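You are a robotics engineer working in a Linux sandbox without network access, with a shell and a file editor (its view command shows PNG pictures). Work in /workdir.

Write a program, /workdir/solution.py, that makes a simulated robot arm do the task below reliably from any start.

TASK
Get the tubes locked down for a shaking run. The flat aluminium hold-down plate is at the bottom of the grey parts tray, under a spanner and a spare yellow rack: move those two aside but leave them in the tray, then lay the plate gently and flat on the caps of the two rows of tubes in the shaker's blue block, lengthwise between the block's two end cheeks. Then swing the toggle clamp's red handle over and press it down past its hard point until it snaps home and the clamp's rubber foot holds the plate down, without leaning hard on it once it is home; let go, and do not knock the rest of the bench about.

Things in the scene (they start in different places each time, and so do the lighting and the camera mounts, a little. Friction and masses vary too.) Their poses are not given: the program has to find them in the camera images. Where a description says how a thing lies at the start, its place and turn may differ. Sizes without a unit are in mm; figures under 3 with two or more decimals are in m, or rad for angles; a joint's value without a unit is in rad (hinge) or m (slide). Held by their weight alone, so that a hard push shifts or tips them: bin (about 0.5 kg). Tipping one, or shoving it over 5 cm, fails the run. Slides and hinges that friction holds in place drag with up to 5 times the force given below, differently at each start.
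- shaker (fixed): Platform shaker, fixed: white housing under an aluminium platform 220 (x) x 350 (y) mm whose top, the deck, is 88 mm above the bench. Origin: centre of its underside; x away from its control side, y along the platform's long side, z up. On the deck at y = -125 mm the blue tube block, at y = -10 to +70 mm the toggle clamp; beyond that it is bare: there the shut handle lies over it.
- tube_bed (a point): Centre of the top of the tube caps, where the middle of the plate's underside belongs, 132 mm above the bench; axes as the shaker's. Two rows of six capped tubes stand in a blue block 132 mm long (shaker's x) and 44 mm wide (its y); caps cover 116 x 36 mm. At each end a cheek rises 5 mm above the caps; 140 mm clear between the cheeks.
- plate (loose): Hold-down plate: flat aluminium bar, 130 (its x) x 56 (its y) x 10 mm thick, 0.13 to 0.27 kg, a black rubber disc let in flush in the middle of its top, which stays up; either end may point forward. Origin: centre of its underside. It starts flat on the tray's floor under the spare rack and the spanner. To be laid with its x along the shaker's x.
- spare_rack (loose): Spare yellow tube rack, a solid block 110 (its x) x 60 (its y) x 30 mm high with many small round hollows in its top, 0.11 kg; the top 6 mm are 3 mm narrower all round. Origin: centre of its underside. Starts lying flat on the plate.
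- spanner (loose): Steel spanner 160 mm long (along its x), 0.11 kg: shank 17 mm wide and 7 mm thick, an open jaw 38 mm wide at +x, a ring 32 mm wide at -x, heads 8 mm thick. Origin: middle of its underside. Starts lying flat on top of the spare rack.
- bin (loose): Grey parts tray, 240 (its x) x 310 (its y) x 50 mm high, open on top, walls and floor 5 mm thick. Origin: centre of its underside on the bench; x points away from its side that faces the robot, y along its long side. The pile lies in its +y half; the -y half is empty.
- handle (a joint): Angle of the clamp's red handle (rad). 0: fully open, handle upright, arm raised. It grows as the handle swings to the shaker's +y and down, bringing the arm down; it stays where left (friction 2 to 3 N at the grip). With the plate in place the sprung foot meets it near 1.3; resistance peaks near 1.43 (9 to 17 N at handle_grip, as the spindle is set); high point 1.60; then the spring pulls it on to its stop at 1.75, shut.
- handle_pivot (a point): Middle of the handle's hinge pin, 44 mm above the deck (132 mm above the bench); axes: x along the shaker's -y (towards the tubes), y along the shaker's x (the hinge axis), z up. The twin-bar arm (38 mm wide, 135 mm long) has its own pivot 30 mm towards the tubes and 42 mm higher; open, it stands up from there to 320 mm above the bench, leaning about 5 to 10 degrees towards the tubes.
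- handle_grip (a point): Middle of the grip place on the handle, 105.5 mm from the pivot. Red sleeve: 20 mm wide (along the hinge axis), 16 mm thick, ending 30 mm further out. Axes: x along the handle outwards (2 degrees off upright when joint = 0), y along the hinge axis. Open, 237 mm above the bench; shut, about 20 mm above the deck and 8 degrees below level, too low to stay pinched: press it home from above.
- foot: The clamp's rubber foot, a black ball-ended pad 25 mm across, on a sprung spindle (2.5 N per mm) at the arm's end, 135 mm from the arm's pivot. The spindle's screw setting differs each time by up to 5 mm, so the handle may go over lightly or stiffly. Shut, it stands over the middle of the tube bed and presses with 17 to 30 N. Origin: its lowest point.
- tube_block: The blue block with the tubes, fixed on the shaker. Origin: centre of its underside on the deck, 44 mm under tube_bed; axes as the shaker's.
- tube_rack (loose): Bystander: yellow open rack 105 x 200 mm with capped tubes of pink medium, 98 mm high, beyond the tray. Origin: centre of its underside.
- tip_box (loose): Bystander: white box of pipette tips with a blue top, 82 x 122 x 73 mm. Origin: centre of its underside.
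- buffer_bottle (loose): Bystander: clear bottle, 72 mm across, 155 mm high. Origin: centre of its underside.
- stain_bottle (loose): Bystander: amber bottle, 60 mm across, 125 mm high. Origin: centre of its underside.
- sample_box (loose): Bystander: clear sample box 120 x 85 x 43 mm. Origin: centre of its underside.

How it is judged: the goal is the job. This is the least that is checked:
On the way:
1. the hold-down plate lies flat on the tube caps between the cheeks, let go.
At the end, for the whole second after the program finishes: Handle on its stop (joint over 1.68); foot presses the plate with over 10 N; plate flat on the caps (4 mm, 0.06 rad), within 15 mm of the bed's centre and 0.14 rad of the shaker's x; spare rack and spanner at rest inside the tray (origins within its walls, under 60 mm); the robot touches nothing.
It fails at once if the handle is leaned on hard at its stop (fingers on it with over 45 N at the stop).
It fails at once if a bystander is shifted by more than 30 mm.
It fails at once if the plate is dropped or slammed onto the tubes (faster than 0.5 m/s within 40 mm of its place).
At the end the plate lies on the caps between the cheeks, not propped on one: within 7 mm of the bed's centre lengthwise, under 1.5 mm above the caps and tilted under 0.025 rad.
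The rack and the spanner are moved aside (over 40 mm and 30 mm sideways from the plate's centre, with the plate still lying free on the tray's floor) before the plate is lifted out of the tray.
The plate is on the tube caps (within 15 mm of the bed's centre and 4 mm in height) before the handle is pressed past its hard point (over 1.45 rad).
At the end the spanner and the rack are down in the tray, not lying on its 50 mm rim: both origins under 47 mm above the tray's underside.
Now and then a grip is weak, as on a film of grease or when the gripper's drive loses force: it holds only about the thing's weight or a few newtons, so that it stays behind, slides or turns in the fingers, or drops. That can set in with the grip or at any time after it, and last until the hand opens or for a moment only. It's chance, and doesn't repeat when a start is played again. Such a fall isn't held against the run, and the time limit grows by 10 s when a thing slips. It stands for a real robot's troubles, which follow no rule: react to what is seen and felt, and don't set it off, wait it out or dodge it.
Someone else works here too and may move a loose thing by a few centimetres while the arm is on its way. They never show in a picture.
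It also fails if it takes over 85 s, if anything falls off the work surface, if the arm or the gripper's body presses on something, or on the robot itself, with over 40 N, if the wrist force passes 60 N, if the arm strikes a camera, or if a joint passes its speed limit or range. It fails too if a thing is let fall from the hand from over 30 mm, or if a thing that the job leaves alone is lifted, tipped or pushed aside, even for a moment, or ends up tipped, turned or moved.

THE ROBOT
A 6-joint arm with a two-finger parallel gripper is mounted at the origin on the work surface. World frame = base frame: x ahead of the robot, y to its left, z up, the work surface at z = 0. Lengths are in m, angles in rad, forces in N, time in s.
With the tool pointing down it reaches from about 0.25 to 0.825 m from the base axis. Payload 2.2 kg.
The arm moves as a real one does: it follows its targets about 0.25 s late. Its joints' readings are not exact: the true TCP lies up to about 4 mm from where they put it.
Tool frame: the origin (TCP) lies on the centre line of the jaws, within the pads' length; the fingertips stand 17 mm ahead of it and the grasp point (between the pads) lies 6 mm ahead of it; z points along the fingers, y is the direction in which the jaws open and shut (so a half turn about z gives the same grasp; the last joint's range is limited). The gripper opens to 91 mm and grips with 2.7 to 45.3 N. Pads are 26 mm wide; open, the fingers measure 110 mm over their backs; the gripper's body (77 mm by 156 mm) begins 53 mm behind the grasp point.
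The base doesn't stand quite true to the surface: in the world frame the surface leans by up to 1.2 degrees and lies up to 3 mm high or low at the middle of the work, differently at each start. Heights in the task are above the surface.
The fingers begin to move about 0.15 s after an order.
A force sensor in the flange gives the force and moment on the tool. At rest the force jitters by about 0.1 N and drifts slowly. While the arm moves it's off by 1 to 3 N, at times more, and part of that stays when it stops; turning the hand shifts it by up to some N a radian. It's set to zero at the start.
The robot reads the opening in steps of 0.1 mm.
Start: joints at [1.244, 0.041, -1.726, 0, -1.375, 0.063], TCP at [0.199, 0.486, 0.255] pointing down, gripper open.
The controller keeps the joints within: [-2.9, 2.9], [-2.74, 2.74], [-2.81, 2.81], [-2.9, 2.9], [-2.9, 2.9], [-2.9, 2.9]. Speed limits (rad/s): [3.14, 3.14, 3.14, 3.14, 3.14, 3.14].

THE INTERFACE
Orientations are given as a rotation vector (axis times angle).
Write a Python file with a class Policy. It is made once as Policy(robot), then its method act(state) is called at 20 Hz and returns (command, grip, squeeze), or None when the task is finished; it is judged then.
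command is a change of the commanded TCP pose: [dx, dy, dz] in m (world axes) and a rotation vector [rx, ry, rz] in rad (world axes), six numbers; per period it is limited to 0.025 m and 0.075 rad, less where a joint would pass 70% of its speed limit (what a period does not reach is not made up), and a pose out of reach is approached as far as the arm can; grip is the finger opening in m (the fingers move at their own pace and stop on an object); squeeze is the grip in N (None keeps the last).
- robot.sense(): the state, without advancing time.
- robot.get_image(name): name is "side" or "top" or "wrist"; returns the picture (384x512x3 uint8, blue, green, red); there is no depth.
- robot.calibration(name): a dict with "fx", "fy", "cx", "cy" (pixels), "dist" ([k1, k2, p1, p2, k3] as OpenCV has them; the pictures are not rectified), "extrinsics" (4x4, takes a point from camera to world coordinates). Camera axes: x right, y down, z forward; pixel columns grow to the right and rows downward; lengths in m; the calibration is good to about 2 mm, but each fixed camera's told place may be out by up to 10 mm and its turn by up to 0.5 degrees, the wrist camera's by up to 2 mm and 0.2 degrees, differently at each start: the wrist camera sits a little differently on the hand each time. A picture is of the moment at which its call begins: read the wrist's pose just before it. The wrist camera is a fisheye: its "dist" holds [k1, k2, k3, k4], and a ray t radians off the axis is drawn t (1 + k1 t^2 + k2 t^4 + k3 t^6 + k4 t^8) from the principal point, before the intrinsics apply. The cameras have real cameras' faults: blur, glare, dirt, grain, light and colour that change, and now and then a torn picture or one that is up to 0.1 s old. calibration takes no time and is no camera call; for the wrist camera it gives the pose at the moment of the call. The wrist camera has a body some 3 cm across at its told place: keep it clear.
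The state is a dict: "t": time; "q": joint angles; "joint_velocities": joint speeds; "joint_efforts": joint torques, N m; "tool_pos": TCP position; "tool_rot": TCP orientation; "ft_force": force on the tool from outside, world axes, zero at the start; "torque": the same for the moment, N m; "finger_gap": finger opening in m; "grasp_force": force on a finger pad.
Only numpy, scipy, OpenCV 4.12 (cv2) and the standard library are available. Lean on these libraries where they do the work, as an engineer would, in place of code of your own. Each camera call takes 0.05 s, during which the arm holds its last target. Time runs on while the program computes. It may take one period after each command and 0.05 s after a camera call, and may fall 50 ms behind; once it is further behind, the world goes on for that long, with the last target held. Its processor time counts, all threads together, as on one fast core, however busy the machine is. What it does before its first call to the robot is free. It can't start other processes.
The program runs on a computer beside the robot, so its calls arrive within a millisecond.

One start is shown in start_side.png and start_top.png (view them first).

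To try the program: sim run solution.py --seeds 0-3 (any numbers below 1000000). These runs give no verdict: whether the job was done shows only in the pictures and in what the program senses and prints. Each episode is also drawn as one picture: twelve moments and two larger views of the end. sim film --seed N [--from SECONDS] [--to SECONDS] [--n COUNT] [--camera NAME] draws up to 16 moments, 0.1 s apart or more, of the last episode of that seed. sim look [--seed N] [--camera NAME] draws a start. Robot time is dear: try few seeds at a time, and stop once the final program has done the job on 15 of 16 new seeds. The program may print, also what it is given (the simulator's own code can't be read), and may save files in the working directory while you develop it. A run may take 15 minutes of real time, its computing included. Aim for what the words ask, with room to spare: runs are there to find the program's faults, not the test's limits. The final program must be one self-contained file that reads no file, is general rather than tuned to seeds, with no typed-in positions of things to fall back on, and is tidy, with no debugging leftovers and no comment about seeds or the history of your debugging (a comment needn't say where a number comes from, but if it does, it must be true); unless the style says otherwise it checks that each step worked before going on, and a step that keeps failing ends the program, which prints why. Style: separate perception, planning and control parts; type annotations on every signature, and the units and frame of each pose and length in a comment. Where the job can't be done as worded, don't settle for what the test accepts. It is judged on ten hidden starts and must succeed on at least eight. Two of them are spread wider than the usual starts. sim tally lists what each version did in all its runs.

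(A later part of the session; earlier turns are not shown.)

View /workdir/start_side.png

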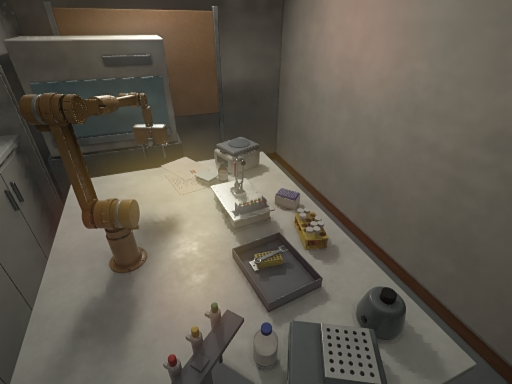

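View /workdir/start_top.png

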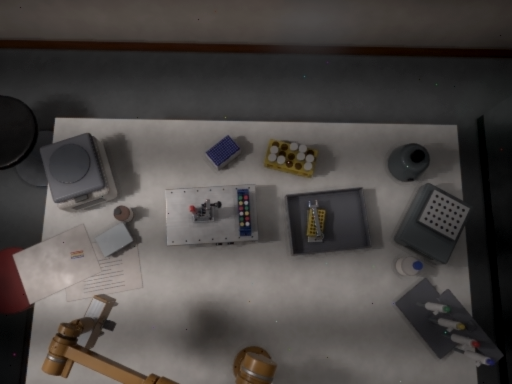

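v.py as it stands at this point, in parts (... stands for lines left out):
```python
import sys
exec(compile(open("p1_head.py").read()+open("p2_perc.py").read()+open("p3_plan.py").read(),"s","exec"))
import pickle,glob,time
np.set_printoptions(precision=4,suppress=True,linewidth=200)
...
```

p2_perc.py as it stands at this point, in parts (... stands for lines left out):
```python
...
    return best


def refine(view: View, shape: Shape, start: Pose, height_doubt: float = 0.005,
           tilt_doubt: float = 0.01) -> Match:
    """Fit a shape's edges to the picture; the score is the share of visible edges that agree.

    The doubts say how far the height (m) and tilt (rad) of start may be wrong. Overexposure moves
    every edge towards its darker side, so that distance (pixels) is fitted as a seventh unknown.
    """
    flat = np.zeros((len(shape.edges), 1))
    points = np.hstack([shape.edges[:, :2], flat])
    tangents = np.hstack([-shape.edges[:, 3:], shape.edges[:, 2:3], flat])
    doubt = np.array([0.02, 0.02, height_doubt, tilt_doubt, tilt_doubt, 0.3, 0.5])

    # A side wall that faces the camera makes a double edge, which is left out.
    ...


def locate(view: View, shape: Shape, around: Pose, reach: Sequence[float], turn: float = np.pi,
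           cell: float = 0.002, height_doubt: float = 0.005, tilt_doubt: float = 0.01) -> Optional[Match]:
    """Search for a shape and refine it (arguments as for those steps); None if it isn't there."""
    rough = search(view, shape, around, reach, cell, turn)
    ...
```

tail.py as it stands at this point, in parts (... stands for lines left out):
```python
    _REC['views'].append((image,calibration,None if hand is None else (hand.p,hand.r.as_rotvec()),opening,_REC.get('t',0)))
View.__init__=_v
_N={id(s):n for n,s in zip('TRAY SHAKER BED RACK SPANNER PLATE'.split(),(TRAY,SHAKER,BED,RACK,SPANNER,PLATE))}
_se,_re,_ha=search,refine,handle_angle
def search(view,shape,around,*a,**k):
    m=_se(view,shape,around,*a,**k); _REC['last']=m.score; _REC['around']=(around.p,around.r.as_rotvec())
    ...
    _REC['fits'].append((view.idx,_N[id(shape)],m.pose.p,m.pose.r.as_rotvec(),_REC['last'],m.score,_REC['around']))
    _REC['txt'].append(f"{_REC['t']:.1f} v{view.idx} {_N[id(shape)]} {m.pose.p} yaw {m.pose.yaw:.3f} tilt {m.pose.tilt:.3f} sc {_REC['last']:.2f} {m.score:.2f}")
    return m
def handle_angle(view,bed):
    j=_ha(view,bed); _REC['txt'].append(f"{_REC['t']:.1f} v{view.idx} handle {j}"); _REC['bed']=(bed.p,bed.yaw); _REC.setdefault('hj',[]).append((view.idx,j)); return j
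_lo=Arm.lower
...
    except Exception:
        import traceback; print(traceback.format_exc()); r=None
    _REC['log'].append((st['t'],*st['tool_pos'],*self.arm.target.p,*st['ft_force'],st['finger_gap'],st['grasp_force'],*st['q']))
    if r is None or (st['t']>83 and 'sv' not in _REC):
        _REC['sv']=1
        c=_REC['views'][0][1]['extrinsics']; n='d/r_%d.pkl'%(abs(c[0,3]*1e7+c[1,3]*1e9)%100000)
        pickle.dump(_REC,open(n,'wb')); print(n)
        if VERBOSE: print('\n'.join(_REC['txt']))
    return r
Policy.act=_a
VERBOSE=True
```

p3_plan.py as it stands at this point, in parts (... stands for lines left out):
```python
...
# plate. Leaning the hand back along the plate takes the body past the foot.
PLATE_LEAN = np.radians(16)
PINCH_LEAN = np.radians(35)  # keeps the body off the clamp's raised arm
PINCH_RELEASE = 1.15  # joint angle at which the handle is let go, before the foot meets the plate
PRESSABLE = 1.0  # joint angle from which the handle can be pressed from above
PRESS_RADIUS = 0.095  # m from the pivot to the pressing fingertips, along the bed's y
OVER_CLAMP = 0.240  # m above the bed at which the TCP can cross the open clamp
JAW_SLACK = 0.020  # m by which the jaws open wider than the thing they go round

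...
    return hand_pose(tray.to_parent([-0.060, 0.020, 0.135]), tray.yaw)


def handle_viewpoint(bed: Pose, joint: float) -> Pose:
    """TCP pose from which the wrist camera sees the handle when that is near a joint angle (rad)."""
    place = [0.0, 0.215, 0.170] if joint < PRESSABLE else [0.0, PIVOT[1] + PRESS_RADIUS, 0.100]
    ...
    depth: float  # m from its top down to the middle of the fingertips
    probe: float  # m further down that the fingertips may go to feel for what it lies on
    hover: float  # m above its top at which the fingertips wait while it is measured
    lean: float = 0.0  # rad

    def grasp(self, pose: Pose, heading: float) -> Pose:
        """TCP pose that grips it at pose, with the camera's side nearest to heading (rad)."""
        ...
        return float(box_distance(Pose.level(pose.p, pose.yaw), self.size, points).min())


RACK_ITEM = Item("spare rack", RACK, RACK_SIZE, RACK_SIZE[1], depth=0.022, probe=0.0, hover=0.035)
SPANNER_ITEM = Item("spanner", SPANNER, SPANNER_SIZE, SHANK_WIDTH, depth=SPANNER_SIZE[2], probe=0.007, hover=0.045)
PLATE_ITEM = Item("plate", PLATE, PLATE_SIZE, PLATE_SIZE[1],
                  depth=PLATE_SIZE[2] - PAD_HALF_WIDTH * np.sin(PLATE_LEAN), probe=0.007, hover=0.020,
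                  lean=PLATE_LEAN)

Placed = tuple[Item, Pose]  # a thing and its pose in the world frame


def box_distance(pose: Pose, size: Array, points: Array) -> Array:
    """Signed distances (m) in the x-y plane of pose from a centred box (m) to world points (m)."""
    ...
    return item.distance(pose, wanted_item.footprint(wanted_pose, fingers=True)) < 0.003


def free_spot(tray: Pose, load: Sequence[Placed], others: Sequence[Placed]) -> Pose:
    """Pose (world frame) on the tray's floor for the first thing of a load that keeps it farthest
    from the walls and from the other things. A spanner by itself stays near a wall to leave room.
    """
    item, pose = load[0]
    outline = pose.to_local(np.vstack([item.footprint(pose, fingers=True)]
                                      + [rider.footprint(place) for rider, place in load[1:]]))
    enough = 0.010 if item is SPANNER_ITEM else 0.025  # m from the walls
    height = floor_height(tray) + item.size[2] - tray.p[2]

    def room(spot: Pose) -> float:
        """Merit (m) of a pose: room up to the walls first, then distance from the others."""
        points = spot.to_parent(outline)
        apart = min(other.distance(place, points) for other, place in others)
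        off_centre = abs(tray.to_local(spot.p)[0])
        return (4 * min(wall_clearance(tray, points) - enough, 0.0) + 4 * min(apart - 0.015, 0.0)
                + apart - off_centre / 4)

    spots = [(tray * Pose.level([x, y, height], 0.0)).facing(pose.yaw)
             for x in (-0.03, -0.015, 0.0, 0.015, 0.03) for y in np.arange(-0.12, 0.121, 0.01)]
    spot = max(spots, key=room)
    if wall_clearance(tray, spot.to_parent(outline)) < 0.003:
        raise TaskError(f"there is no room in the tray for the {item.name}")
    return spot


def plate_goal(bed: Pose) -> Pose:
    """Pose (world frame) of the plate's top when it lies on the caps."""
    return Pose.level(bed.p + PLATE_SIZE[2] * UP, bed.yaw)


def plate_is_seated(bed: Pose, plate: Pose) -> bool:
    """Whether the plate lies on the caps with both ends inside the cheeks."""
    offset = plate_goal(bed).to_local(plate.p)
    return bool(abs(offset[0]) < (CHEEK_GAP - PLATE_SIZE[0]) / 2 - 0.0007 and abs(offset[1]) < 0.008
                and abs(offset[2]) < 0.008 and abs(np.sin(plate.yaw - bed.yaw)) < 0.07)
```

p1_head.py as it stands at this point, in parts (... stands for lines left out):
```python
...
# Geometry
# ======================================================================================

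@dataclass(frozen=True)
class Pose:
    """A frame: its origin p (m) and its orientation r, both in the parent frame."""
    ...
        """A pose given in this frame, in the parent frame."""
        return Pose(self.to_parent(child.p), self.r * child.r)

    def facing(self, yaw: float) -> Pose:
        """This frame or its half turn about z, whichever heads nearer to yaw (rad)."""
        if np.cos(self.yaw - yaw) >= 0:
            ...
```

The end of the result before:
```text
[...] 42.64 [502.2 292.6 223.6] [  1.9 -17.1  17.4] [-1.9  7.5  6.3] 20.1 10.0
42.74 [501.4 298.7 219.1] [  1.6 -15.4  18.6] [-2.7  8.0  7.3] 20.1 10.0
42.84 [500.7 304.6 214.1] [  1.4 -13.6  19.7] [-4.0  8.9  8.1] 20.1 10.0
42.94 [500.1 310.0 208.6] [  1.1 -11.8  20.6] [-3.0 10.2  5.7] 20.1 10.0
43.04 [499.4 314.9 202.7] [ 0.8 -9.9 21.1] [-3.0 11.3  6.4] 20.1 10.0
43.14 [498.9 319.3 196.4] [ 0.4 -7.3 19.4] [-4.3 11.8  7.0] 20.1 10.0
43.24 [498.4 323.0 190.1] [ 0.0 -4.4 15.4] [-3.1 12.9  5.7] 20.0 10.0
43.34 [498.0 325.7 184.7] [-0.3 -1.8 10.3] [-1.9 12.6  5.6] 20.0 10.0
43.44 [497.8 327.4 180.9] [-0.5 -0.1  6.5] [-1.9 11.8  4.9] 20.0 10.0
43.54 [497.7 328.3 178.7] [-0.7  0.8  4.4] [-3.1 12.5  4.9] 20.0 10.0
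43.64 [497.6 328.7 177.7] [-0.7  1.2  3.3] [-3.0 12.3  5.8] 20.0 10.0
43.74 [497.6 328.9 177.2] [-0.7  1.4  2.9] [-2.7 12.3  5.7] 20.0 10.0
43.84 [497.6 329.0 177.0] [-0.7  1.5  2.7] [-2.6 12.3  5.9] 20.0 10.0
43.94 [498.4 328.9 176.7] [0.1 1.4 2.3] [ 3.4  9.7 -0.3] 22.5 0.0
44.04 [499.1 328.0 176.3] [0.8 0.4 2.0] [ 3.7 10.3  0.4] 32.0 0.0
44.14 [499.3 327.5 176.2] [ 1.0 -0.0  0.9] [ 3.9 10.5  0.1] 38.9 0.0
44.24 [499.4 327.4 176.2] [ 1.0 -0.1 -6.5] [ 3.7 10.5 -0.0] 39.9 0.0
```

```bash
cd /workdir; sim film --seed 11 --from 13.4 --to 14.9 --n 6 --camera wrist; cp pics/part_*_11.png /tmp/ 2>/dev/null; sim film --seed 11 --from 26.5 --to 29.04 --n 4 --camera wrist; ls pics | grep part
```

```text
picture: /workdir/pics/part_1_11.png
picture: /workdir/pics/part_2_11.png
part_0_11.png
part_1_11.png
part_2_11.png
```

```bash
cd /workdir; python3 -c "
import cv2,numpy as np
o=[]
for f in (1,2):
    a=cv2.imread(f'pics/part_{f}_11.png');print(a.shape)
    o.append(cv2.resize(a,(1800,int(a.shape[0]*1800/a.shape[1])),interpolation=cv2.INTER_CUBIC))
cv2.imwrite('m.png',np.vstack(o))"
```

View /workdir/m.png

```text
(600, 1200, 3)
(900, 1200, 3)
```

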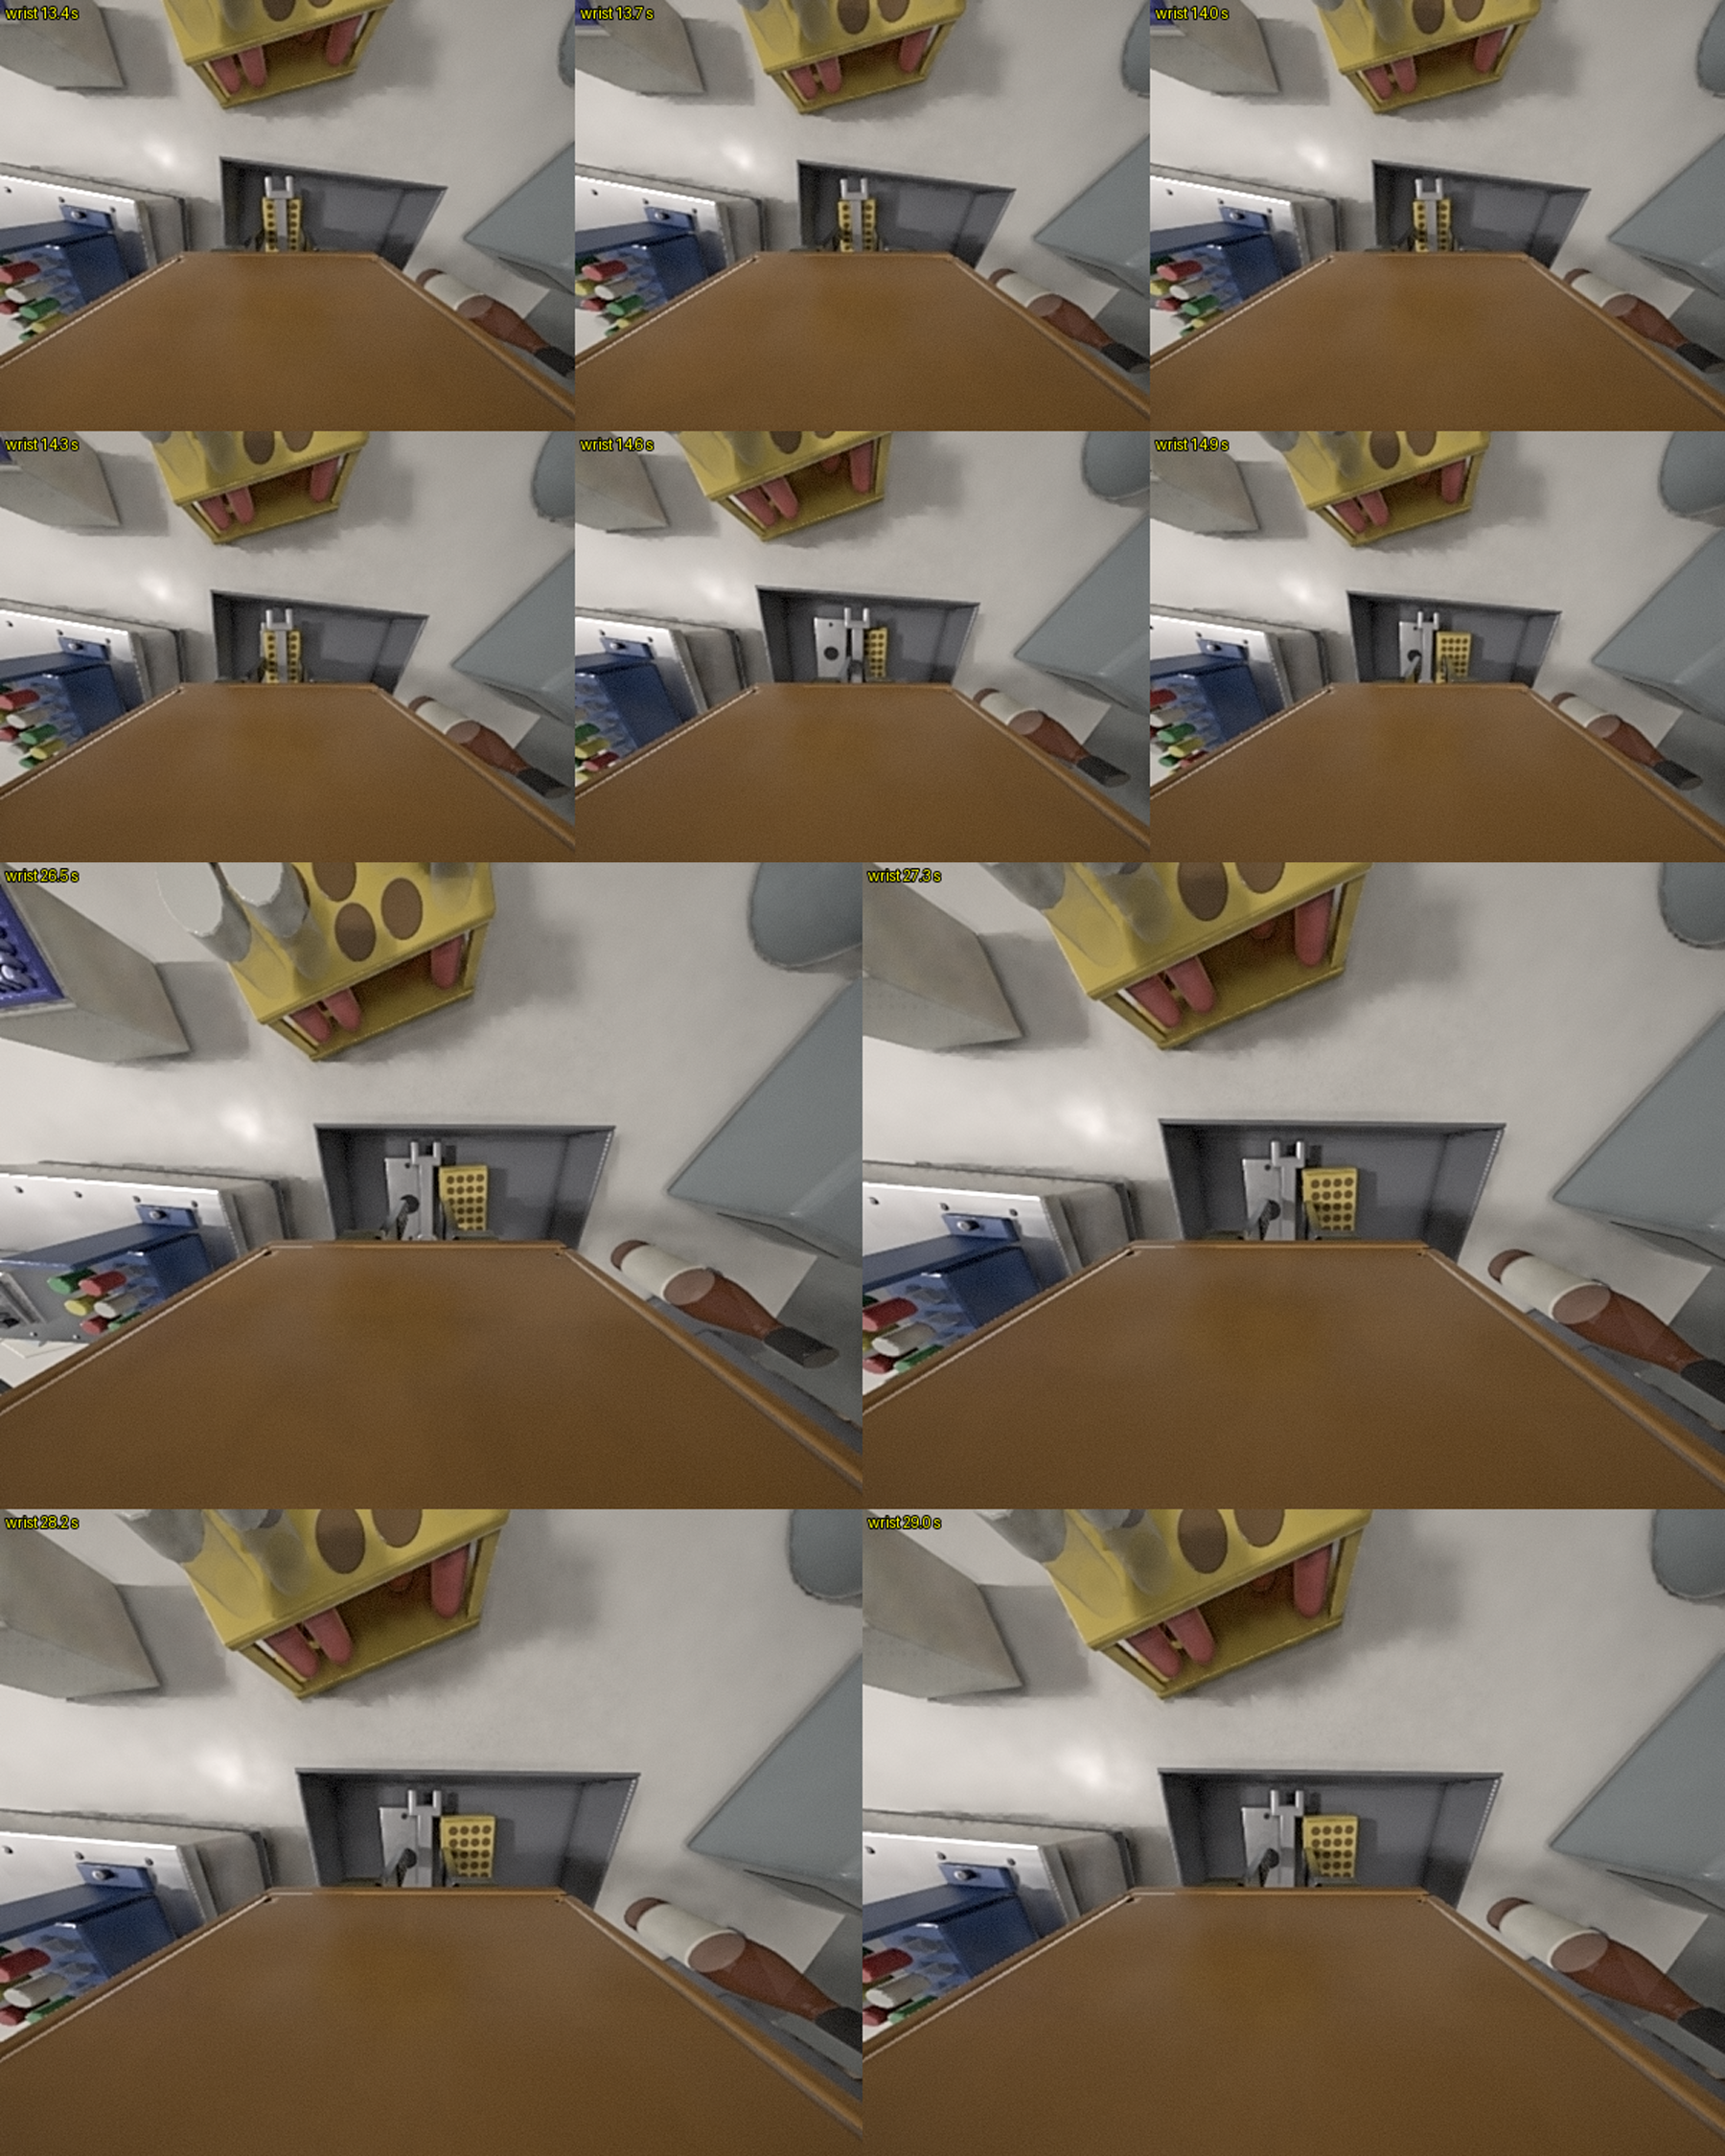

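```bash
cd /workdir; python3 - <<'E'
from ed import F
f=F('p2_perc.py')
f.rep('''           tilt_doubt: float = 0.01) -> Match:''','''           tilt_doubt: Sequence[float] = (0.01, 0.01)) -> Match:''')
f.rep("height (m) and tilt (rad) of start may be wrong. Overexposure moves\n    every edge towards its darker side, so that distance (pixels) is fitted as a seventh unknown.","height (m) and the tilts about x and y (rad) of start may be wrong.\n    Overexposure moves every edge towards its darker side; that distance (pixels) is fitted too.")
f.rep("tilt_doubt, tilt_doubt, 0.3","*tilt_doubt, 0.3")
f.rep('''height_doubt: float = 0.005, tilt_doubt: float = 0.01) -> Optional''','''height_doubt: float = 0.005,
           tilt_doubt: Sequence[float] = (0.01, 0.01)) -> Optional''')
i=f.s.index("def handle_angle")
f.s=f.s[:i]+'''def find_handle(view: View, clamp: Pose, shifts: Sequence[float] = (0.0,)) -> Optional[tuple[float, float]]:
    """The joint angle (rad) and the shift along the hinge (m, one of shifts) at which the sleeve's
    outline covers the most red; None if no red shows. clamp is the bed's frame as it fits the clamp.
    """
    red = np.where(view.clear > 0, redness(view.image), 0.0)
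    along, across = np.meshgrid(np.linspace(*SLEEVE_SPAN, 4), np.array([-0.5, 0.5]) * SLEEVE_THICKNESS)
    side = np.array([SLEEVE_WIDTH / 2, 0.0, 0.0])
    trials = [(float(joint), shift) for joint in np.arange(-0.1, HANDLE_STOP + 0.15, 0.025) for shift in shifts]
    covered = []
    for joint, shift in trials:
        section = handle_point(joint, along.ravel(), across.ravel()) + [shift, 0.0, 0.0]
        corners = view.project(clamp.to_parent(np.vstack([section - side, section + side])))
        left, top = np.maximum(corners.min(axis=0), 0).astype(int)
        right, bottom = np.maximum(corners.max(axis=0) + 2, 0).astype(int)
        window = np.s_[top:bottom, left:right]
        outline = np.zeros_like(view.clear[window])
        if outline.size:
            hull = cv2.convexHull(np.int32((corners - [left, top]) * 16))
            cv2.fillConvexPoly(outline, hull, 1, shift=4)
        covered.append(red[window][(outline & view.clear[window]) > 0])
    strong = max(np.percentile(values, 75) if values.size > 30 else 0.0 for values in covered)
    if strong < 0.15:
        return None
    return trials[int(np.argmax([(values - 0.4 * strong).sum() for values in covered]))]


'''
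f.rep("def find_handle","def find_handle")

f=F('p3_plan.py')
f.span("PINCH_RELEASE =","OVER_CLAMP",'''PINCH_RELEASE = 0.9  # joint angle at which the pinch ends
PUSHABLE = 0.6  # joint angle from which the fingertips can push on the handle's back
PUSH_ALONG = 0.115  # m from the pivot to where they push
''')
f.span("def handle_viewpoint","@dataclass",'''def pinch_viewpoint(clamp: Pose) -> Pose:
    """TCP pose from which the wrist camera looks down along the open handle, in its plane."""
    return hand_pose(clamp.to_parent(PIVOT + [0.0, 0.050, 0.175]), clamp.yaw - np.pi / 2, PINCH_LEAN)


def handle_viewpoint(clamp: Pose) -> Pose:
    """TCP pose above and beside the handle, from which the wrist camera can tell its angle."""
    return hand_pose(clamp.to_parent(PIVOT + [-0.085, 0.130, 0.165]), clamp.yaw - np.pi / 2)


def handle_pinch(clamp: Pose, joint: float) -> Pose:
    """TCP pose that pinches the handle's grip place at a joint angle (rad)."""
    return hand_pose(clamp.to_parent(handle_point(joint, GRIP_ALONG)), clamp.yaw - np.pi / 2,
                     PINCH_LEAN, PAD_AHEAD)


def handle_push(clamp: Pose, joint: float) -> Pose:
    """TCP pose at which the shut, upright fingers touch the handle's back at a joint angle (rad)."""
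    outer = handle_point(joint, PUSH_ALONG, -SLEEVE_THICKNESS / 2)  # under the tips' outer edge
    inner_rise = max(-2 * PAD_HALF_WIDTH / np.tan(joint + HANDLE_LEAN), 0.0)  # once it slopes down
    tips = outer + [0.0, -PAD_HALF_WIDTH, inner_rise]
    return hand_pose(clamp.to_parent(tips), clamp.yaw - np.pi / 2, 0.0, TIP_AHEAD)


''')
f.rep('''    lean: float = 0.0  # rad
''','''    clear: float  # m above its top down to which nothing can be in the fingertips' way
    lean: float = 0.0  # rad
''')
f.span("RACK_ITEM = Item","Placed =",'''RACK_ITEM = Item("spare rack", RACK, RACK_SIZE, RACK_SIZE[1],
                 depth=0.022, probe=0.0, hover=0.035, clear=0.012)
SPANNER_ITEM = Item("spanner", SPANNER, SPANNER_SIZE, SHANK_WIDTH,
                    depth=SPANNER_SIZE[2], probe=0.008, hover=0.050, clear=0.025)
PLATE_ITEM = Item("plate", PLATE, PLATE_SIZE, PLATE_SIZE[1],
                  depth=PLATE_SIZE[2] - PAD_HALF_WIDTH * np.sin(PLATE_LEAN), probe=0.007, hover=0.020,
                  clear=0.012, lean=PLATE_LEAN)

''')
f.span("def free_spot","def plate_goal",'''def free_spot(tray: Pose, load: Sequence[Placed], others: Sequence[Placed]) -> Pose:
    """Pose (world frame) on the tray's floor for the first thing of a load, such that the load and
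    the fingers keep off the walls and lie far from the other things.
    """
    item, pose = load[0]
    outline = pose.to_local(np.vstack([item.footprint(pose, fingers=True)]
                                      + [rider.footprint(place) for rider, place in load[1:]]))
    height = floor_height(tray) + item.size[2] - tray.p[2]

    def merit(spot: Pose) -> float:
        """Distance (m) from the other things, less penalties for being close to them or to a wall."""
        points = spot.to_parent(outline)
        apart = min(other.distance(place, points) for other, place in others)
        cramped = min(wall_clearance(tray, points) - 0.022, 0.0) + min(apart - 0.015, 0.0)
        return apart + 4 * cramped - abs(tray.to_local(spot.p)[0]) / 2

    spots = [(tray * Pose.level([x, y, height], 0.0)).facing(pose.yaw)
             for x in (-0.03, -0.015, 0.0, 0.015, 0.03) for y in np.arange(-0.10, 0.101, 0.01)]
    roomy = [spot for spot in spots if wall_clearance(tray, spot.to_parent(outline)) > 0.005]
    if not roomy:
        raise TaskError(f"there is no room in the tray for the {item.name}")
    return max(roomy, key=merit)


def next_to_move(tray: Pose, rack: Pose, spanner: Pose, plate: Pose) -> Optional[Item]:
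    """Which thing to move next so as to free the plate (all poses in the world frame), if any.

    The rack is carried with the spanner riding on it; a stray spanner is laid back on the rack.
    """
    at_rack, at_spanner, at_plate = (RACK_ITEM, rack), (SPANNER_ITEM, spanner), (PLATE_ITEM, plate)
    rack_must_go = hinders(at_rack, at_plate) or sticks_out(tray, at_rack)
    spanner_must_go = hinders(at_spanner, at_plate) or sticks_out(tray, at_spanner)
    if not (rack_must_go or spanner_must_go):
        return None
    if rides_on(rack, spanner):
        return RACK_ITEM
    axis = spanner.to_parent(np.outer(np.linspace(-0.07, 0.07, 15), [1.0, 0.0, 0.0]))
    if RACK_ITEM.distance(rack, axis) < 0:  # it lies across the rack or leans on it
        return SPANNER_ITEM
    jaws = spanner.to_parent(np.outer([-1, 1], [0.0, SHANK_WIDTH / 2 + JAW_SLACK, 0.0]))
    return RACK_ITEM if rack_must_go or RACK_ITEM.distance(rack, jaws) < 0.005 else SPANNER_ITEM


''')

f=F('p4_ctl.py')
f.rep("4.5, 20.0, 32.0","4.5, 24.0, 45.0")
f.rep("LOAD_SQUEEZE, HANDLE_SQUEEZE = 40.0, 10.0","FIRM_SQUEEZE, LIGHT_SQUEEZE = 40.0, 10.0")
f.s=f.s.replace("LOAD_SQUEEZE","FIRM_SQUEEZE").replace("arm.squeeze = HANDLE_SQUEEZE","arm.squeeze = LIGHT_SQUEEZE")
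f.rep("ATTEMPTS = 5","HOLD_MARGIN = 0.006  # m by which the fingers may close further once they hold a thing\nATTEMPTS = 5")
f.rep('''  # the latest readings, N
''','''  # the latest readings, N
        self.unloaded = self.force()  # reading with nothing touched, N
        self.force_limit = BUMP_FORCE  # N
''')
f.rep("The arm must be at rest.\"\"\"\n","The arm must be at rest and free.\"\"\"\n        self.unloaded = self.force(4)\n")
f.span("    def step","    def rise_to",'''    def command(self, pose: Pose) -> Steps:
        """Command a TCP pose for one period."""
        change = np.concatenate([pose.p - self.target.p, (pose.r * self.target.r.inv()).as_rotvec()])
        self.target = pose
        yield change

    def step(self, pose: Pose) -> Steps:
        """Command a TCP pose for one period; raises Setback on a bump or when a held thing is lost."""
        yield from self.command(pose)
        load = self.force(1) - self.unloaded
        if np.linalg.norm(load) > self.force_limit:
            yield from self.retreat_to(self.pose.shifted(0.005 * load / np.linalg.norm(load)))
            for _ in range(8):
                yield from self.command(self.target)
            raise Setback("the hand ran into something")
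        if self.held is not None and self.gap < self.opening + 0.0015:
            item, self.held = self.held, None
            raise Setback(f"the {item.name} slipped out of the fingers")

    def follow(self, path: Callable[[float], Pose], cruise: float) -> Steps:
        """Run along a path of TCP poses (parameter 0 to 1) that takes cruise s at full speed."""
        ramp = min(RAMP_TIME, np.sqrt(cruise * RAMP_TIME))
        count = int(np.ceil((max(cruise, ramp) + ramp) / PERIOD)) + 1
        times = (np.arange(count) + 0.5) * PERIOD
        rates = np.minimum(np.minimum(times, times[::-1]), RAMP_TIME)
        for progress in np.cumsum(rates) / rates.sum():
            yield from self.step(path(progress))

    def move(self, goal: Pose, speed: float = TRAVEL_SPEED) -> Steps:
        """Go straight to a TCP pose at speed (m/s)."""
        start = self.target
        turn = (goal.r * start.r.inv()).magnitude()
        cruise = max(np.linalg.norm(goal.p - start.p) / speed, turn / TURN_SPEED)
        yield from self.follow(lambda u: start.towards(goal, u), cruise)

    def move_over(self, goal: Pose, speed: float = TRAVEL_SPEED) -> Steps:
        """Go at the present height, at speed (m/s), to above a TCP pose."""
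        yield from self.move(Pose(np.append(goal.p[:2], self.target.p[2]), goal.r), speed)

''')
f.span("        start = self.target\n        turn = (goal.r * start.r.inv()).as_rotvec()","    def settle",'''        start = self.target
        turn = (goal.r * start.r.inv()).magnitude()
        count = int(max(np.linalg.norm(goal.p - start.p) / 0.02, turn / 0.06)) + 1
        for u in np.arange(1, count + 1) / count:
            yield from self.command(start.towards(goal, u))

''')
f.rep('''    def open(self''','''    def hold(self, item: Item) -> None:
        """Keep gripping a thing, but so that the fingers don't snap shut on others if it slips out."""
        self.held, self.opening = item, self.gap - HOLD_MARGIN

    def open(self''')
f.rep("        self.bed = self.tray = WORKSPACE  # until they have been found\n","        self.bed = self.tray = WORKSPACE  # until they have been found\n        self.clamp = WORKSPACE  # the bed's frame, corrected by sight of the handle\n")
f.span("        item, arm.held = arm.held, None\n        yield from arm.retreat","    def view_from",'''        item, arm.held = arm.held, None
        yield from arm.retreat_to(arm.pose)
        if item is not None:
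            yield from arm.settle()
            yield from arm.lower(floor_height(self.tray) + TIP_AHEAD - 0.005, 1.5 * TOUCH_SPEED)
        if arm.gap > 0.003 and arm.opening < arm.gap + 0.003:
            yield from arm.open(arm.gap + JAW_SLACK / 2)

''')
f.rep('''            try:
                return (yield from action())
''','''            try:
                if failures:
                    yield from self.recover()
                return (yield from action())
''')
f.rep('''{setback}")
                yield from self.recover()
''','''{setback}")
''')
f.rep("        for _ in range(ATTEMPTS):\n            try:","        for failures in range(ATTEMPTS):\n            try:")
f.rep("(item.depth + 0.012) * UP), APPROACH_SPEED)","(item.depth + item.clear) * UP), APPROACH_SPEED)")
f.rep("max(0.006, item.depth / 2):\n            raise Setback(f\"the fingers landed","max(0.006, item.depth - 0.009):\n            raise Setback(f\"the fingers landed")
f.rep("        arm.held = item\n","        arm.hold(item)\n")
f.rep("(0.02, 0.01), turn=0.1, height_doubt=0.01, tilt_doubt=0.1)","(0.007, 0.007), turn=0.1, height_doubt=0.01,\n                       tilt_doubt=(0.01, 0.1))")
f.rep("tilt_doubt=0.1) for","tilt_doubt=(0.1, 0.1)) for")
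f.span("            at_rack, at_spanner, at_plate","            elif plate is not None:\n                return",'''            item = next_to_move(self.tray, rack, spanner, self.plate)
            if item is RACK_ITEM:
                yield from self.move_rack(rack, spanner)
            elif item is SPANNER_ITEM:
                yield from self.move_spanner(spanner, rack)
''')
f.span("    def move_aside","    # ---- laying",'''    def move_rack(self, seen: Pose, spanner: Pose) -> Steps:
        """Carry the rack, with the spanner if that rides on it, to a free spot in the tray."""
        rack, view = yield from self.sight(RACK_ITEM, seen)
        load, others = [(RACK_ITEM, rack)], [(PLATE_ITEM, self.plate)]
        if rides_on(seen, spanner):
            on_top = Pose.level(rack.p + SPANNER_SIZE[2] * UP, spanner.yaw)
            spanner = best_pose([locate(view, SPANNER, on_top, (0.05, 0.04), turn=0.5)])
            if spanner is None or not rides_on(rack, spanner):
                raise Setback("the spanner no longer lies squarely on the rack")
            load.append((SPANNER_ITEM, spanner))
        else:
            others.append((SPANNER_ITEM, spanner))
        if not self.floor_measured:  # the rack starts on the plate
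            floor = rack.p[2] - RACK_SIZE[2] - PLATE_SIZE[2]
            self.tray = self.tray.shifted(np.clip(floor - floor_height(self.tray), -0.006, 0.006) * UP)
            self.floor_measured = True
        spot = free_spot(self.tray, load, others)
        in_hand = yield from self.pick(RACK_ITEM, rack)
        hand = spot * in_hand.inv()
        yield from self.arm.move_over(hand, CARRY_SPEED)
        yield from self.put_down(RACK_ITEM, hand)

    def move_spanner(self, seen: Pose, rack: Pose) -> Steps:
        """Lay the spanner squarely on the rack."""
        spanner, _ = yield from self.sight(SPANNER_ITEM, seen)
        in_hand = yield from self.pick(SPANNER_ITEM, spanner)
        spot = Pose.level(rack.p + SPANNER_SIZE[2] * UP, rack.facing(self.bed.yaw).yaw)
        hand = spot.facing(self.bed.yaw + spanner.yaw - self.arm.target.yaw) * in_hand.inv()
        yield from self.arm.rise_to(hand.p[2] + 0.020, CARRY_SPEED)
        yield from self.arm.settle()
        yield from self.arm.move_over(hand, CARRY_SPEED)
        yield from self.put_down(SPANNER_ITEM, hand)

''')
f.span("    def go_round_clamp","class Policy",'''    def cross_clamp(self) -> Steps:
        """Go over the open clamp to the handle's side."""
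        self.clamp = self.bed
        yield from self.arm.rise_to(self.bed.p[2] + OVER_CLAMP)
        yield from self.arm.move_over(pinch_viewpoint(self.clamp))

    def aim_at_handle(self) -> Steps:
        """Measure where the open handle stands along its hinge, and its angle."""
        view = yield from self.view_from(pinch_viewpoint(self.bed))
        found = find_handle(view, self.bed, np.arange(-0.008, 0.0081, 0.001))
        if found is None:
            raise Setback("the red handle can't be made out")
        self.joint, shift = found
        self.clamp = self.bed * Pose.level([shift, 0.0, 0.0], 0.0)

    def see_handle(self) -> Steps:
        """Measure the handle's angle."""
        view = yield from self.view_from(handle_viewpoint(self.clamp))
        self.arm.force_limit = BUMP_FORCE
        found = find_handle(view, self.clamp)
        if found is None:
            raise Setback("the red handle can't be made out")
        self.joint = found[0]

    def shut_clamp(self) -> Steps:
        """Swing the handle over and press it home, until it is felt and seen to lie at its stop."""
        for _ in range(ATTEMPTS):
            if self.joint is None:
                yield from self.see_handle()
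            joint, self.joint = self.joint, None
            if joint < PUSHABLE:
                yield from self.swing_handle(joint)
            elif (yield from self.push_handle(joint)):
                yield from self.see_handle()
                if self.joint > HANDLE_HIGH_POINT:
                    return
        raise TaskError("the handle doesn't stay at its stop")

    def swing_handle(self, joint: float) -> Steps:
        """Pinch the handle at its joint angle (rad) and draw it away from the clamp's arm."""
        arm, start = self.arm, max(joint, 0.0)
        pinch = handle_pinch(self.clamp, start)
        ready = pinch * Pose.level([0.0, 0.0, -0.055], 0.0)
        arm.opening = SLEEVE_WIDTH + 1.5 * JAW_SLACK
        if np.linalg.norm((ready.p - arm.target.p)[:2]) > 0.03:
            yield from arm.move_over(ready)
        yield from arm.move(ready)
        yield from arm.move(pinch, 1.5 * APPROACH_SPEED)
        yield from arm.settle(0.003)
        yield from arm.close(FIRM_SQUEEZE)
        if abs(arm.gap - SLEEVE_WIDTH) > 0.005:
            raise Setback("the fingers missed the handle")
        arm.force_limit = PRESS_LIMIT
        sweep = PINCH_RELEASE - start
        yield from arm.follow(lambda u: handle_pinch(self.clamp, start + u * sweep),
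                              sweep * GRIP_ALONG / APPROACH_SPEED)
        yield from arm.settle(0.02)
        yield from arm.open(SLEEVE_WIDTH + JAW_SLACK)

    def push_handle(self, joint: float) -> Steps:
        """Push the handle from its joint angle (rad) through the hard point with shut fingertips,
        then feel for its stop. Returns whether that was felt.
        """
        arm, start = self.arm, min(joint - 0.2, 1.1)
        ready = handle_push(self.clamp, start)
        arm.opening = 0.0
        yield from arm.move_over(ready)
        yield from arm.close(FIRM_SQUEEZE)
        yield from arm.move(ready, CARRY_SPEED)
        arm.force_limit = PRESS_LIMIT
        sweep = HANDLE_HIGH_POINT - 0.15 - start
        yield from arm.follow(lambda u: handle_push(self.clamp, start + u * sweep),
                              sweep * PUSH_ALONG / (2 * WARY_SPEED))
        yield from arm.lower(handle_push(self.clamp, HANDLE_HIGH_POINT).p[2], WARY_SPEED, PRESS_LIMIT)
        beyond_stop = handle_push(self.clamp, HANDLE_STOP).p[2] - 0.018
        return (yield from arm.lower(beyond_stop, TOUCH_SPEED, 1.5 * TOUCH_FORCE))


''')
f.rep("        yield from self.go_round_clamp()\n","        yield from self.cross_clamp()\n        yield from self.attempt(\"finding the handle\", self.aim_at_handle)\n")
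f.rep("self.joint = 0.0  # the handle's angle as last seen (rad)","self.joint: Optional[float] = None  # the handle's angle (rad), if seen since it was last touched")
f=F('p1_head.py')
f.rep('''    def facing(''','''    def towards(self, goal: Pose, share: float) -> Pose:
        """The pose that share (0 to 1) of the straight way to goal, in the same parent frame."""
        turn = (goal.r * self.r.inv()).as_rotvec()
        return Pose(self.p + share * (goal.p - self.p), Rotation.from_rotvec(share * turn) * self.r)

    def facing(''')
f=F('tail.py')
f.rep("search,refine,handle_angle","search,refine,find_handle")
f.span("def handle_angle","_lo=",'''def find_handle(view,bed,*a):
    j=_ha(view,bed,*a); _REC['txt'].append(f"{_REC['t']:.1f} v{view.idx} handle {np.array(j)}")
    if j: b=bed*Pose.level([j[1],0,0],0); _REC['bed']=(b.p,b.yaw); _REC.setdefault('hj',[]).append((view.idx,j[0]))
    return j
''')
f.rep("if r is None or (st['t']>83 and 'sv' not in _REC):\n        _REC['sv']=1","big=np.linalg.norm(st['ft_force']-self.arm.unloaded)>40\n    if r is None or big or st['t']>_REC.get('sv',83):\n        _REC['sv']=st['t']+4 if st['t']>83 else 83")
f.rep("if VERBOSE: print('\\n'.join(_REC['txt']))","if VERBOSE and r is None: print('\\n'.join(_REC['txt']))")
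E
sh b.sh; sim run dev.py --seeds 11,1,3,4
```

```text
seed 11: ran (57.01 s, 1.26 s of it while the program computed)
  peaks (forces smoothed over 0.04 s; joint_speed as a share of its limit): {'wrist_N': 17.23, 'joint_speed': 0.47}
  printed:
    Plate laid and clamp shut at 55.6 s
    d/r_47666.pkl
    top SHAKER [0.462 0.036 0.099] -0.19 0.84
    top TRAY [ 0.468 -0.24   0.05 ] -0.15 0.93
    5.8 v2 BED [0.4661 0.0373 0.1248] yaw -0.191 tilt 0.002 sc 0.77 0.92
    7.6 v3 TRAY [ 0.4812 -0.2434  0.0419] yaw -0.114 tilt 0.008 sc 1.16 0.88
    7.6 v3 RACK [ 0.5106 -0.1829  0.0367] yaw 0.003 tilt 0.001 sc 0.93 0.84
    7.6 v3 SPANNER [ 0.5173 -0.1817  0.0388] yaw 0.050 tilt 0.000 sc 0.88 0.92
    9.6 v4 RACK [ 0.5104 -0.1838  0.0409] yaw 0.008 tilt 0.002 sc 1.16 0.86
    9.6 v4 SPANNER [ 0.5146 -0.1835  0.0443] yaw 0.049 tilt 0.003 sc 0.73 0.94
    12.4 lower touched=False z-h=3.4 z=0.0393
    14.0 v5 RACK [ 0.509  -0.183   0.0541] yaw 0.009 tilt 0.020 sc 0.62 0.71
    18.7 lower touched=True z-h=9.6 z=0.0268
    21.5 v6 TRAY [ 0.481  -0.2436  0.0434] yaw -0.114 tilt 0.008 sc 1.09 0.93
    21.5 v6 RACK [ 0.4726 -0.324   0.0288] yaw -0.125 tilt 0.001 sc 0.81 0.84
    21.5 v6 SPANNER [ 0.4784 -0.3256  0.031 ] yaw -0.069 tilt 0.001 sc 0.83 0.89
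    21.5 v6 PLATE [ 0.5071 -0.1805  0.0074] yaw -0.111 tilt 0.001 sc 1.07 1.00
    23.7 v7 PLATE [ 0.5067 -0.1812  0.0089] yaw -0.107 tilt 0.002 sc 1.02 1.00
    25.2 lower touched=False z-h=3.5 z=0.0265
    26.0 lower touched=True z-h=8.2 z=0.0200
    27.4 v8 PLATE [ 0.5034 -0.1809  0.0235] yaw -0.102 tilt 0.029 sc 0.82 0.98
    30.8 v9 PLATE [0.4668 0.0372 0.1536] yaw -0.192 tilt 0.010 sc 0.76 0.97
    33.5 lower touched=True z-h=11.3 z=0.1454
    35.5 v10 PLATE [0.4677 0.0383 0.1344] yaw -0.189 tilt 0.002 sc 1.05 0.99
    39.5 v11 handle [ 0.125 -0.001]
    46.0 v12 handle [0.775 0.   ]
    51.7 lower touched=False z-h=4.2 z=0.1447
    53.7 lower touched=True z-h=17.1 z=0.1262
    55.6 v13 handle [1.75 0.  ]
seed 1: ran (54.88 s, 0.72 s of it while the program computed)
  peaks (forces smoothed over 0.04 s; joint_speed as a share of its limit): {'wrist_N': 18.82, 'joint_speed': 0.48}
  printed:
    Plate laid and clamp shut at 53.5 s
    d/r_57910.pkl
    top SHAKER [0.552 0.084 0.099] 0.22 1.42
    top TRAY [ 0.54  -0.224  0.05 ] 0.00 1.14
    4.4 v1 BED [0.5541 0.0649 0.1298] yaw 0.177 tilt 0.003 sc 0.93 0.95
    6.2 v2 TRAY [ 0.5513 -0.2378  0.0441] yaw -0.025 tilt 0.012 sc 1.09 0.97
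    6.2 v2 RACK [ 0.5532 -0.183   0.0442] yaw -0.031 tilt 0.001 sc 0.94 0.88
    6.2 v2 SPANNER [ 0.5468 -0.1847  0.0417] yaw -0.188 tilt 0.001 sc 0.70 0.93
    7.9 v3 RACK [ 0.553  -0.1835  0.0447] yaw -0.034 tilt 0.003 sc 1.09 0.85
    7.9 v3 SPANNER [ 0.5444 -0.1858  0.0461] yaw -0.192 tilt 0.001 sc 0.60 0.84
    10.6 lower touched=False z-h=3.4 z=0.0430
    12.3 v4 RACK [ 0.5536 -0.1823  0.0619] yaw -0.039 tilt 0.015 sc 0.48 0.76
    16.7 lower touched=True z-h=12.0 z=0.0308
    19.6 v5 TRAY [ 0.551  -0.2376  0.045 ] yaw -0.024 tilt 0.011 sc 1.02 0.98
    19.6 v5 RACK [ 0.5488 -0.3166  0.0335] yaw -0.016 tilt 0.003 sc 0.80 0.84
    19.6 v5 SPANNER [ 0.541  -0.3191  0.0383] yaw -0.168 tilt 0.002 sc 0.63 0.83
    19.6 v5 PLATE [ 0.5565 -0.1865  0.0122] yaw -0.013 tilt 0.002 sc 1.10 0.99
    21.6 v6 PLATE [ 0.5564 -0.1875  0.0118] yaw -0.012 tilt 0.003 sc 1.03 0.99
    23.1 lower touched=False z-h=3.5 z=0.0294
    23.9 lower touched=True z-h=8.8 z=0.0235
    25.3 v7 PLATE [ 0.5534 -0.1848  0.0275] yaw -0.016 tilt 0.016 sc 0.89 1.00
    28.8 v8 PLATE [0.5536 0.0645 0.1587] yaw 0.194 tilt 0.012 sc 0.82 0.80
    31.5 lower touched=True z-h=10.7 z=0.1503
    33.6 v9 PLATE [0.5556 0.0664 0.1396] yaw 0.155 tilt 0.009 sc 1.08 0.84
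    37.6 v10 handle [0.075 0.002]
    44.3 v11 handle [0.725 0.   ]
    49.6 lower touched=False z-h=3.6 z=0.1491
    51.5 lower touched=True z-h=18.5 z=0.1326
    53.4 v12 handle [1.8 0. ]
seed 3: ran (55.39 s, 0.94 s of it while the program computed)
  peaks (forces smoothed over 0.04 s; joint_speed as a share of its limit): {'wrist_N': 18.77, 'joint_speed': 0.49}
  printed:
    Plate laid and clamp shut at 54.0 s
    d/r_4067.pkl
    top SHAKER [0.492 0.012 0.099] 0.00 1.43
    top TRAY [ 0.436 -0.224  0.05 ] -0.07 0.93
    4.6 v1 BED [0.4896 0.0185 0.1261] yaw 0.033 tilt 0.002 sc 0.81 0.93
    6.1 v2 TRAY [ 0.438  -0.2176  0.0373] yaw -0.103 tilt 0.003 sc 0.91 0.87
    6.1 v2 RACK [ 0.4509 -0.1655  0.0376] yaw 0.087 tilt 0.002 sc 0.91 0.80
    6.1 v2 SPANNER [ 0.4474 -0.1611  0.0359] yaw -0.049 tilt 0.001 sc 0.74 0.91
    7.9 v3 RACK [ 0.4505 -0.1655  0.0377] yaw 0.090 tilt 0.006 sc 1.06 0.78
    7.9 v3 SPANNER [ 0.4438 -0.1632  0.0382] yaw -0.051 tilt 0.002 sc 0.61 0.82
    10.6 lower touched=False z-h=3.4 z=0.0361
    12.2 v4 RACK [ 0.4508 -0.1653  0.0554] yaw 0.086 tilt 0.054 sc 0.47 0.81
    16.7 lower touched=True z-h=10.7 z=0.0225
    19.5 v5 TRAY [ 0.4383 -0.217   0.0379] yaw -0.102 tilt 0.004 sc 0.96 0.87
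    19.5 v5 RACK [ 0.429  -0.2956  0.0253] yaw -0.097 tilt 0.002 sc 0.80 0.89
    19.5 v5 SPANNER [ 0.4243 -0.2921  0.0305] yaw -0.244 tilt 0.001 sc 0.69 0.94
    19.5 v5 PLATE [ 0.4529 -0.166   0.0043] yaw -0.098 tilt 0.002 sc 1.07 1.00
    21.7 v6 PLATE [ 0.452  -0.1672  0.0064] yaw -0.093 tilt 0.002 sc 1.06 0.98
    23.3 lower touched=False z-h=3.5 z=0.0240
    24.2 lower touched=True z-h=6.9 z=0.0162
    25.6 v7 PLATE [ 0.4491 -0.1658  0.0215] yaw -0.085 tilt 0.028 sc 0.87 0.98
    28.8 v8 PLATE [0.4896 0.0182 0.1546] yaw 0.032 tilt 0.007 sc 0.78 0.94
    31.7 lower touched=True z-h=10.8 z=0.1446
    33.7 v9 PLATE [0.4912 0.0196 0.1353] yaw 0.028 tilt 0.003 sc 1.06 0.98
    37.7 v10 handle [-0.    -0.003]
    44.5 v11 handle [0.725 0.   ]
    50.0 lower touched=False z-h=3.7 z=0.1454
    52.1 lower touched=True z-h=17.8 z=0.1281
    53.9 v12 handle [1.7 0. ]
seed 4: ran (63.73 s, 1.43 s of it while the program computed)
  peaks (forces smoothed over 0.04 s; joint_speed as a share of its limit): {'wrist_N': 16.19, 'joint_speed': 0.44}
  printed:
    12.3 s, clearing the plate: the spare rack slipped out of the fingers
    Plate laid and clamp shut at 62.3 s
    d/r_33363.pkl
    top SHAKER [0.552 0.036 0.099] -0.15 1.32
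    top TRAY [ 0.644 -0.216  0.05 ] -0.15 1.08
    4.6 v1 BED [0.5546 0.0376 0.1321] yaw -0.172 tilt 0.002 sc 0.87 0.90
    6.3 v2 TRAY [ 0.6506 -0.2186  0.0455] yaw -0.098 tilt 0.007 sc 1.06 0.81
    6.3 v2 RACK [ 0.6709 -0.1535  0.0429] yaw -0.167 tilt 0.003 sc 0.88 0.70
    6.3 v2 SPANNER [ 0.6831 -0.1465  0.0504] yaw -0.091 tilt 0.002 sc 0.74 0.94
    8.1 v3 RACK [ 0.6709 -0.1537  0.0447] yaw -0.171 tilt 0.004 sc 1.06 0.76
    8.1 v3 SPANNER [ 0.6831 -0.1467  0.0482] yaw -0.086 tilt 0.005 sc 0.69 0.92
    10.8 lower touched=False z-h=3.4 z=0.0431
    14.5 v4 TRAY [ 0.6501 -0.2184  0.0454] yaw -0.098 tilt 0.005 sc 1.05 0.83
    14.5 v4 RACK [ 0.6706 -0.1521  0.0431] yaw -0.178 tilt 0.002 sc 0.87 0.71
    14.5 v4 SPANNER [ 0.6852 -0.1435  0.0444] yaw -0.094 tilt 0.001 sc 0.72 0.91
    14.5 v4 PLATE [ 0.6631 -0.1547  0.0143] yaw -0.108 tilt 0.002 sc 0.39 0.60
    16.5 v5 RACK [ 0.6713 -0.1524  0.0455] yaw -0.182 tilt 0.005 sc 1.06 0.73
    16.5 v5 SPANNER [ 0.6831 -0.1451  0.0484] yaw -0.092 tilt 0.004 sc 0.68 0.92
    19.3 lower touched=False z-h=3.4 z=0.0439
    20.9 v6 RACK [ 0.6711 -0.1523  0.0608] yaw -0.174 tilt 0.022 sc 0.47 0.74
    25.0 lower touched=True z-h=13.6 z=0.0324
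    27.8 v7 TRAY [ 0.6505 -0.2184  0.0462] yaw -0.097 tilt 0.006 sc 1.04 0.84
    27.8 v7 RACK [ 0.6421 -0.2971  0.0319] yaw -0.094 tilt 0.001 sc 0.81 0.80
    27.8 v7 SPANNER [ 0.6564 -0.2906  0.0328] yaw -0.017 tilt 0.001 sc 0.72 0.90
    27.8 v7 PLATE [ 0.6715 -0.1571  0.012 ] yaw -0.118 tilt 0.001 sc 1.10 1.00
    29.9 v8 PLATE [ 0.6716 -0.158   0.0125] yaw -0.112 tilt 0.001 sc 1.10 1.00
    31.4 lower touched=False z-h=3.4 z=0.0301
    32.1 lower touched=True z-h=9.5 z=0.0250
    33.5 v9 PLATE [ 0.6686 -0.1574  0.0268] yaw -0.111 tilt 0.012 sc 0.99 0.99
    36.8 v10 PLATE [0.5555 0.0373 0.1606] yaw -0.173 tilt 0.010 sc 0.88 0.89
    39.6 lower touched=True z-h=10.4 z=0.1531
    41.7 v11 PLATE [0.5556 0.0387 0.1418] yaw -0.176 tilt 0.003 sc 1.03 0.87
    45.7 v12 handle [ 0.075 -0.001]
    52.3 v13 handle [0.75 0.  ]
    58.0 lower touched=False z-h=7.9 z=0.1556
    60.4 lower touched=True z-h=16.8 z=0.1331
    62.3 v14 handle [1.825 0.   ]
seed 1 drawn, picture: /workdir/pics/film_12_1.png
seed 3 drawn, picture: /workdir/pics/film_12_3.png
seed 4 drawn, picture: /workdir/pics/film_12_4.png
seed 11 drawn, picture: /workdir/pics/film_12_11.png
4 run
```

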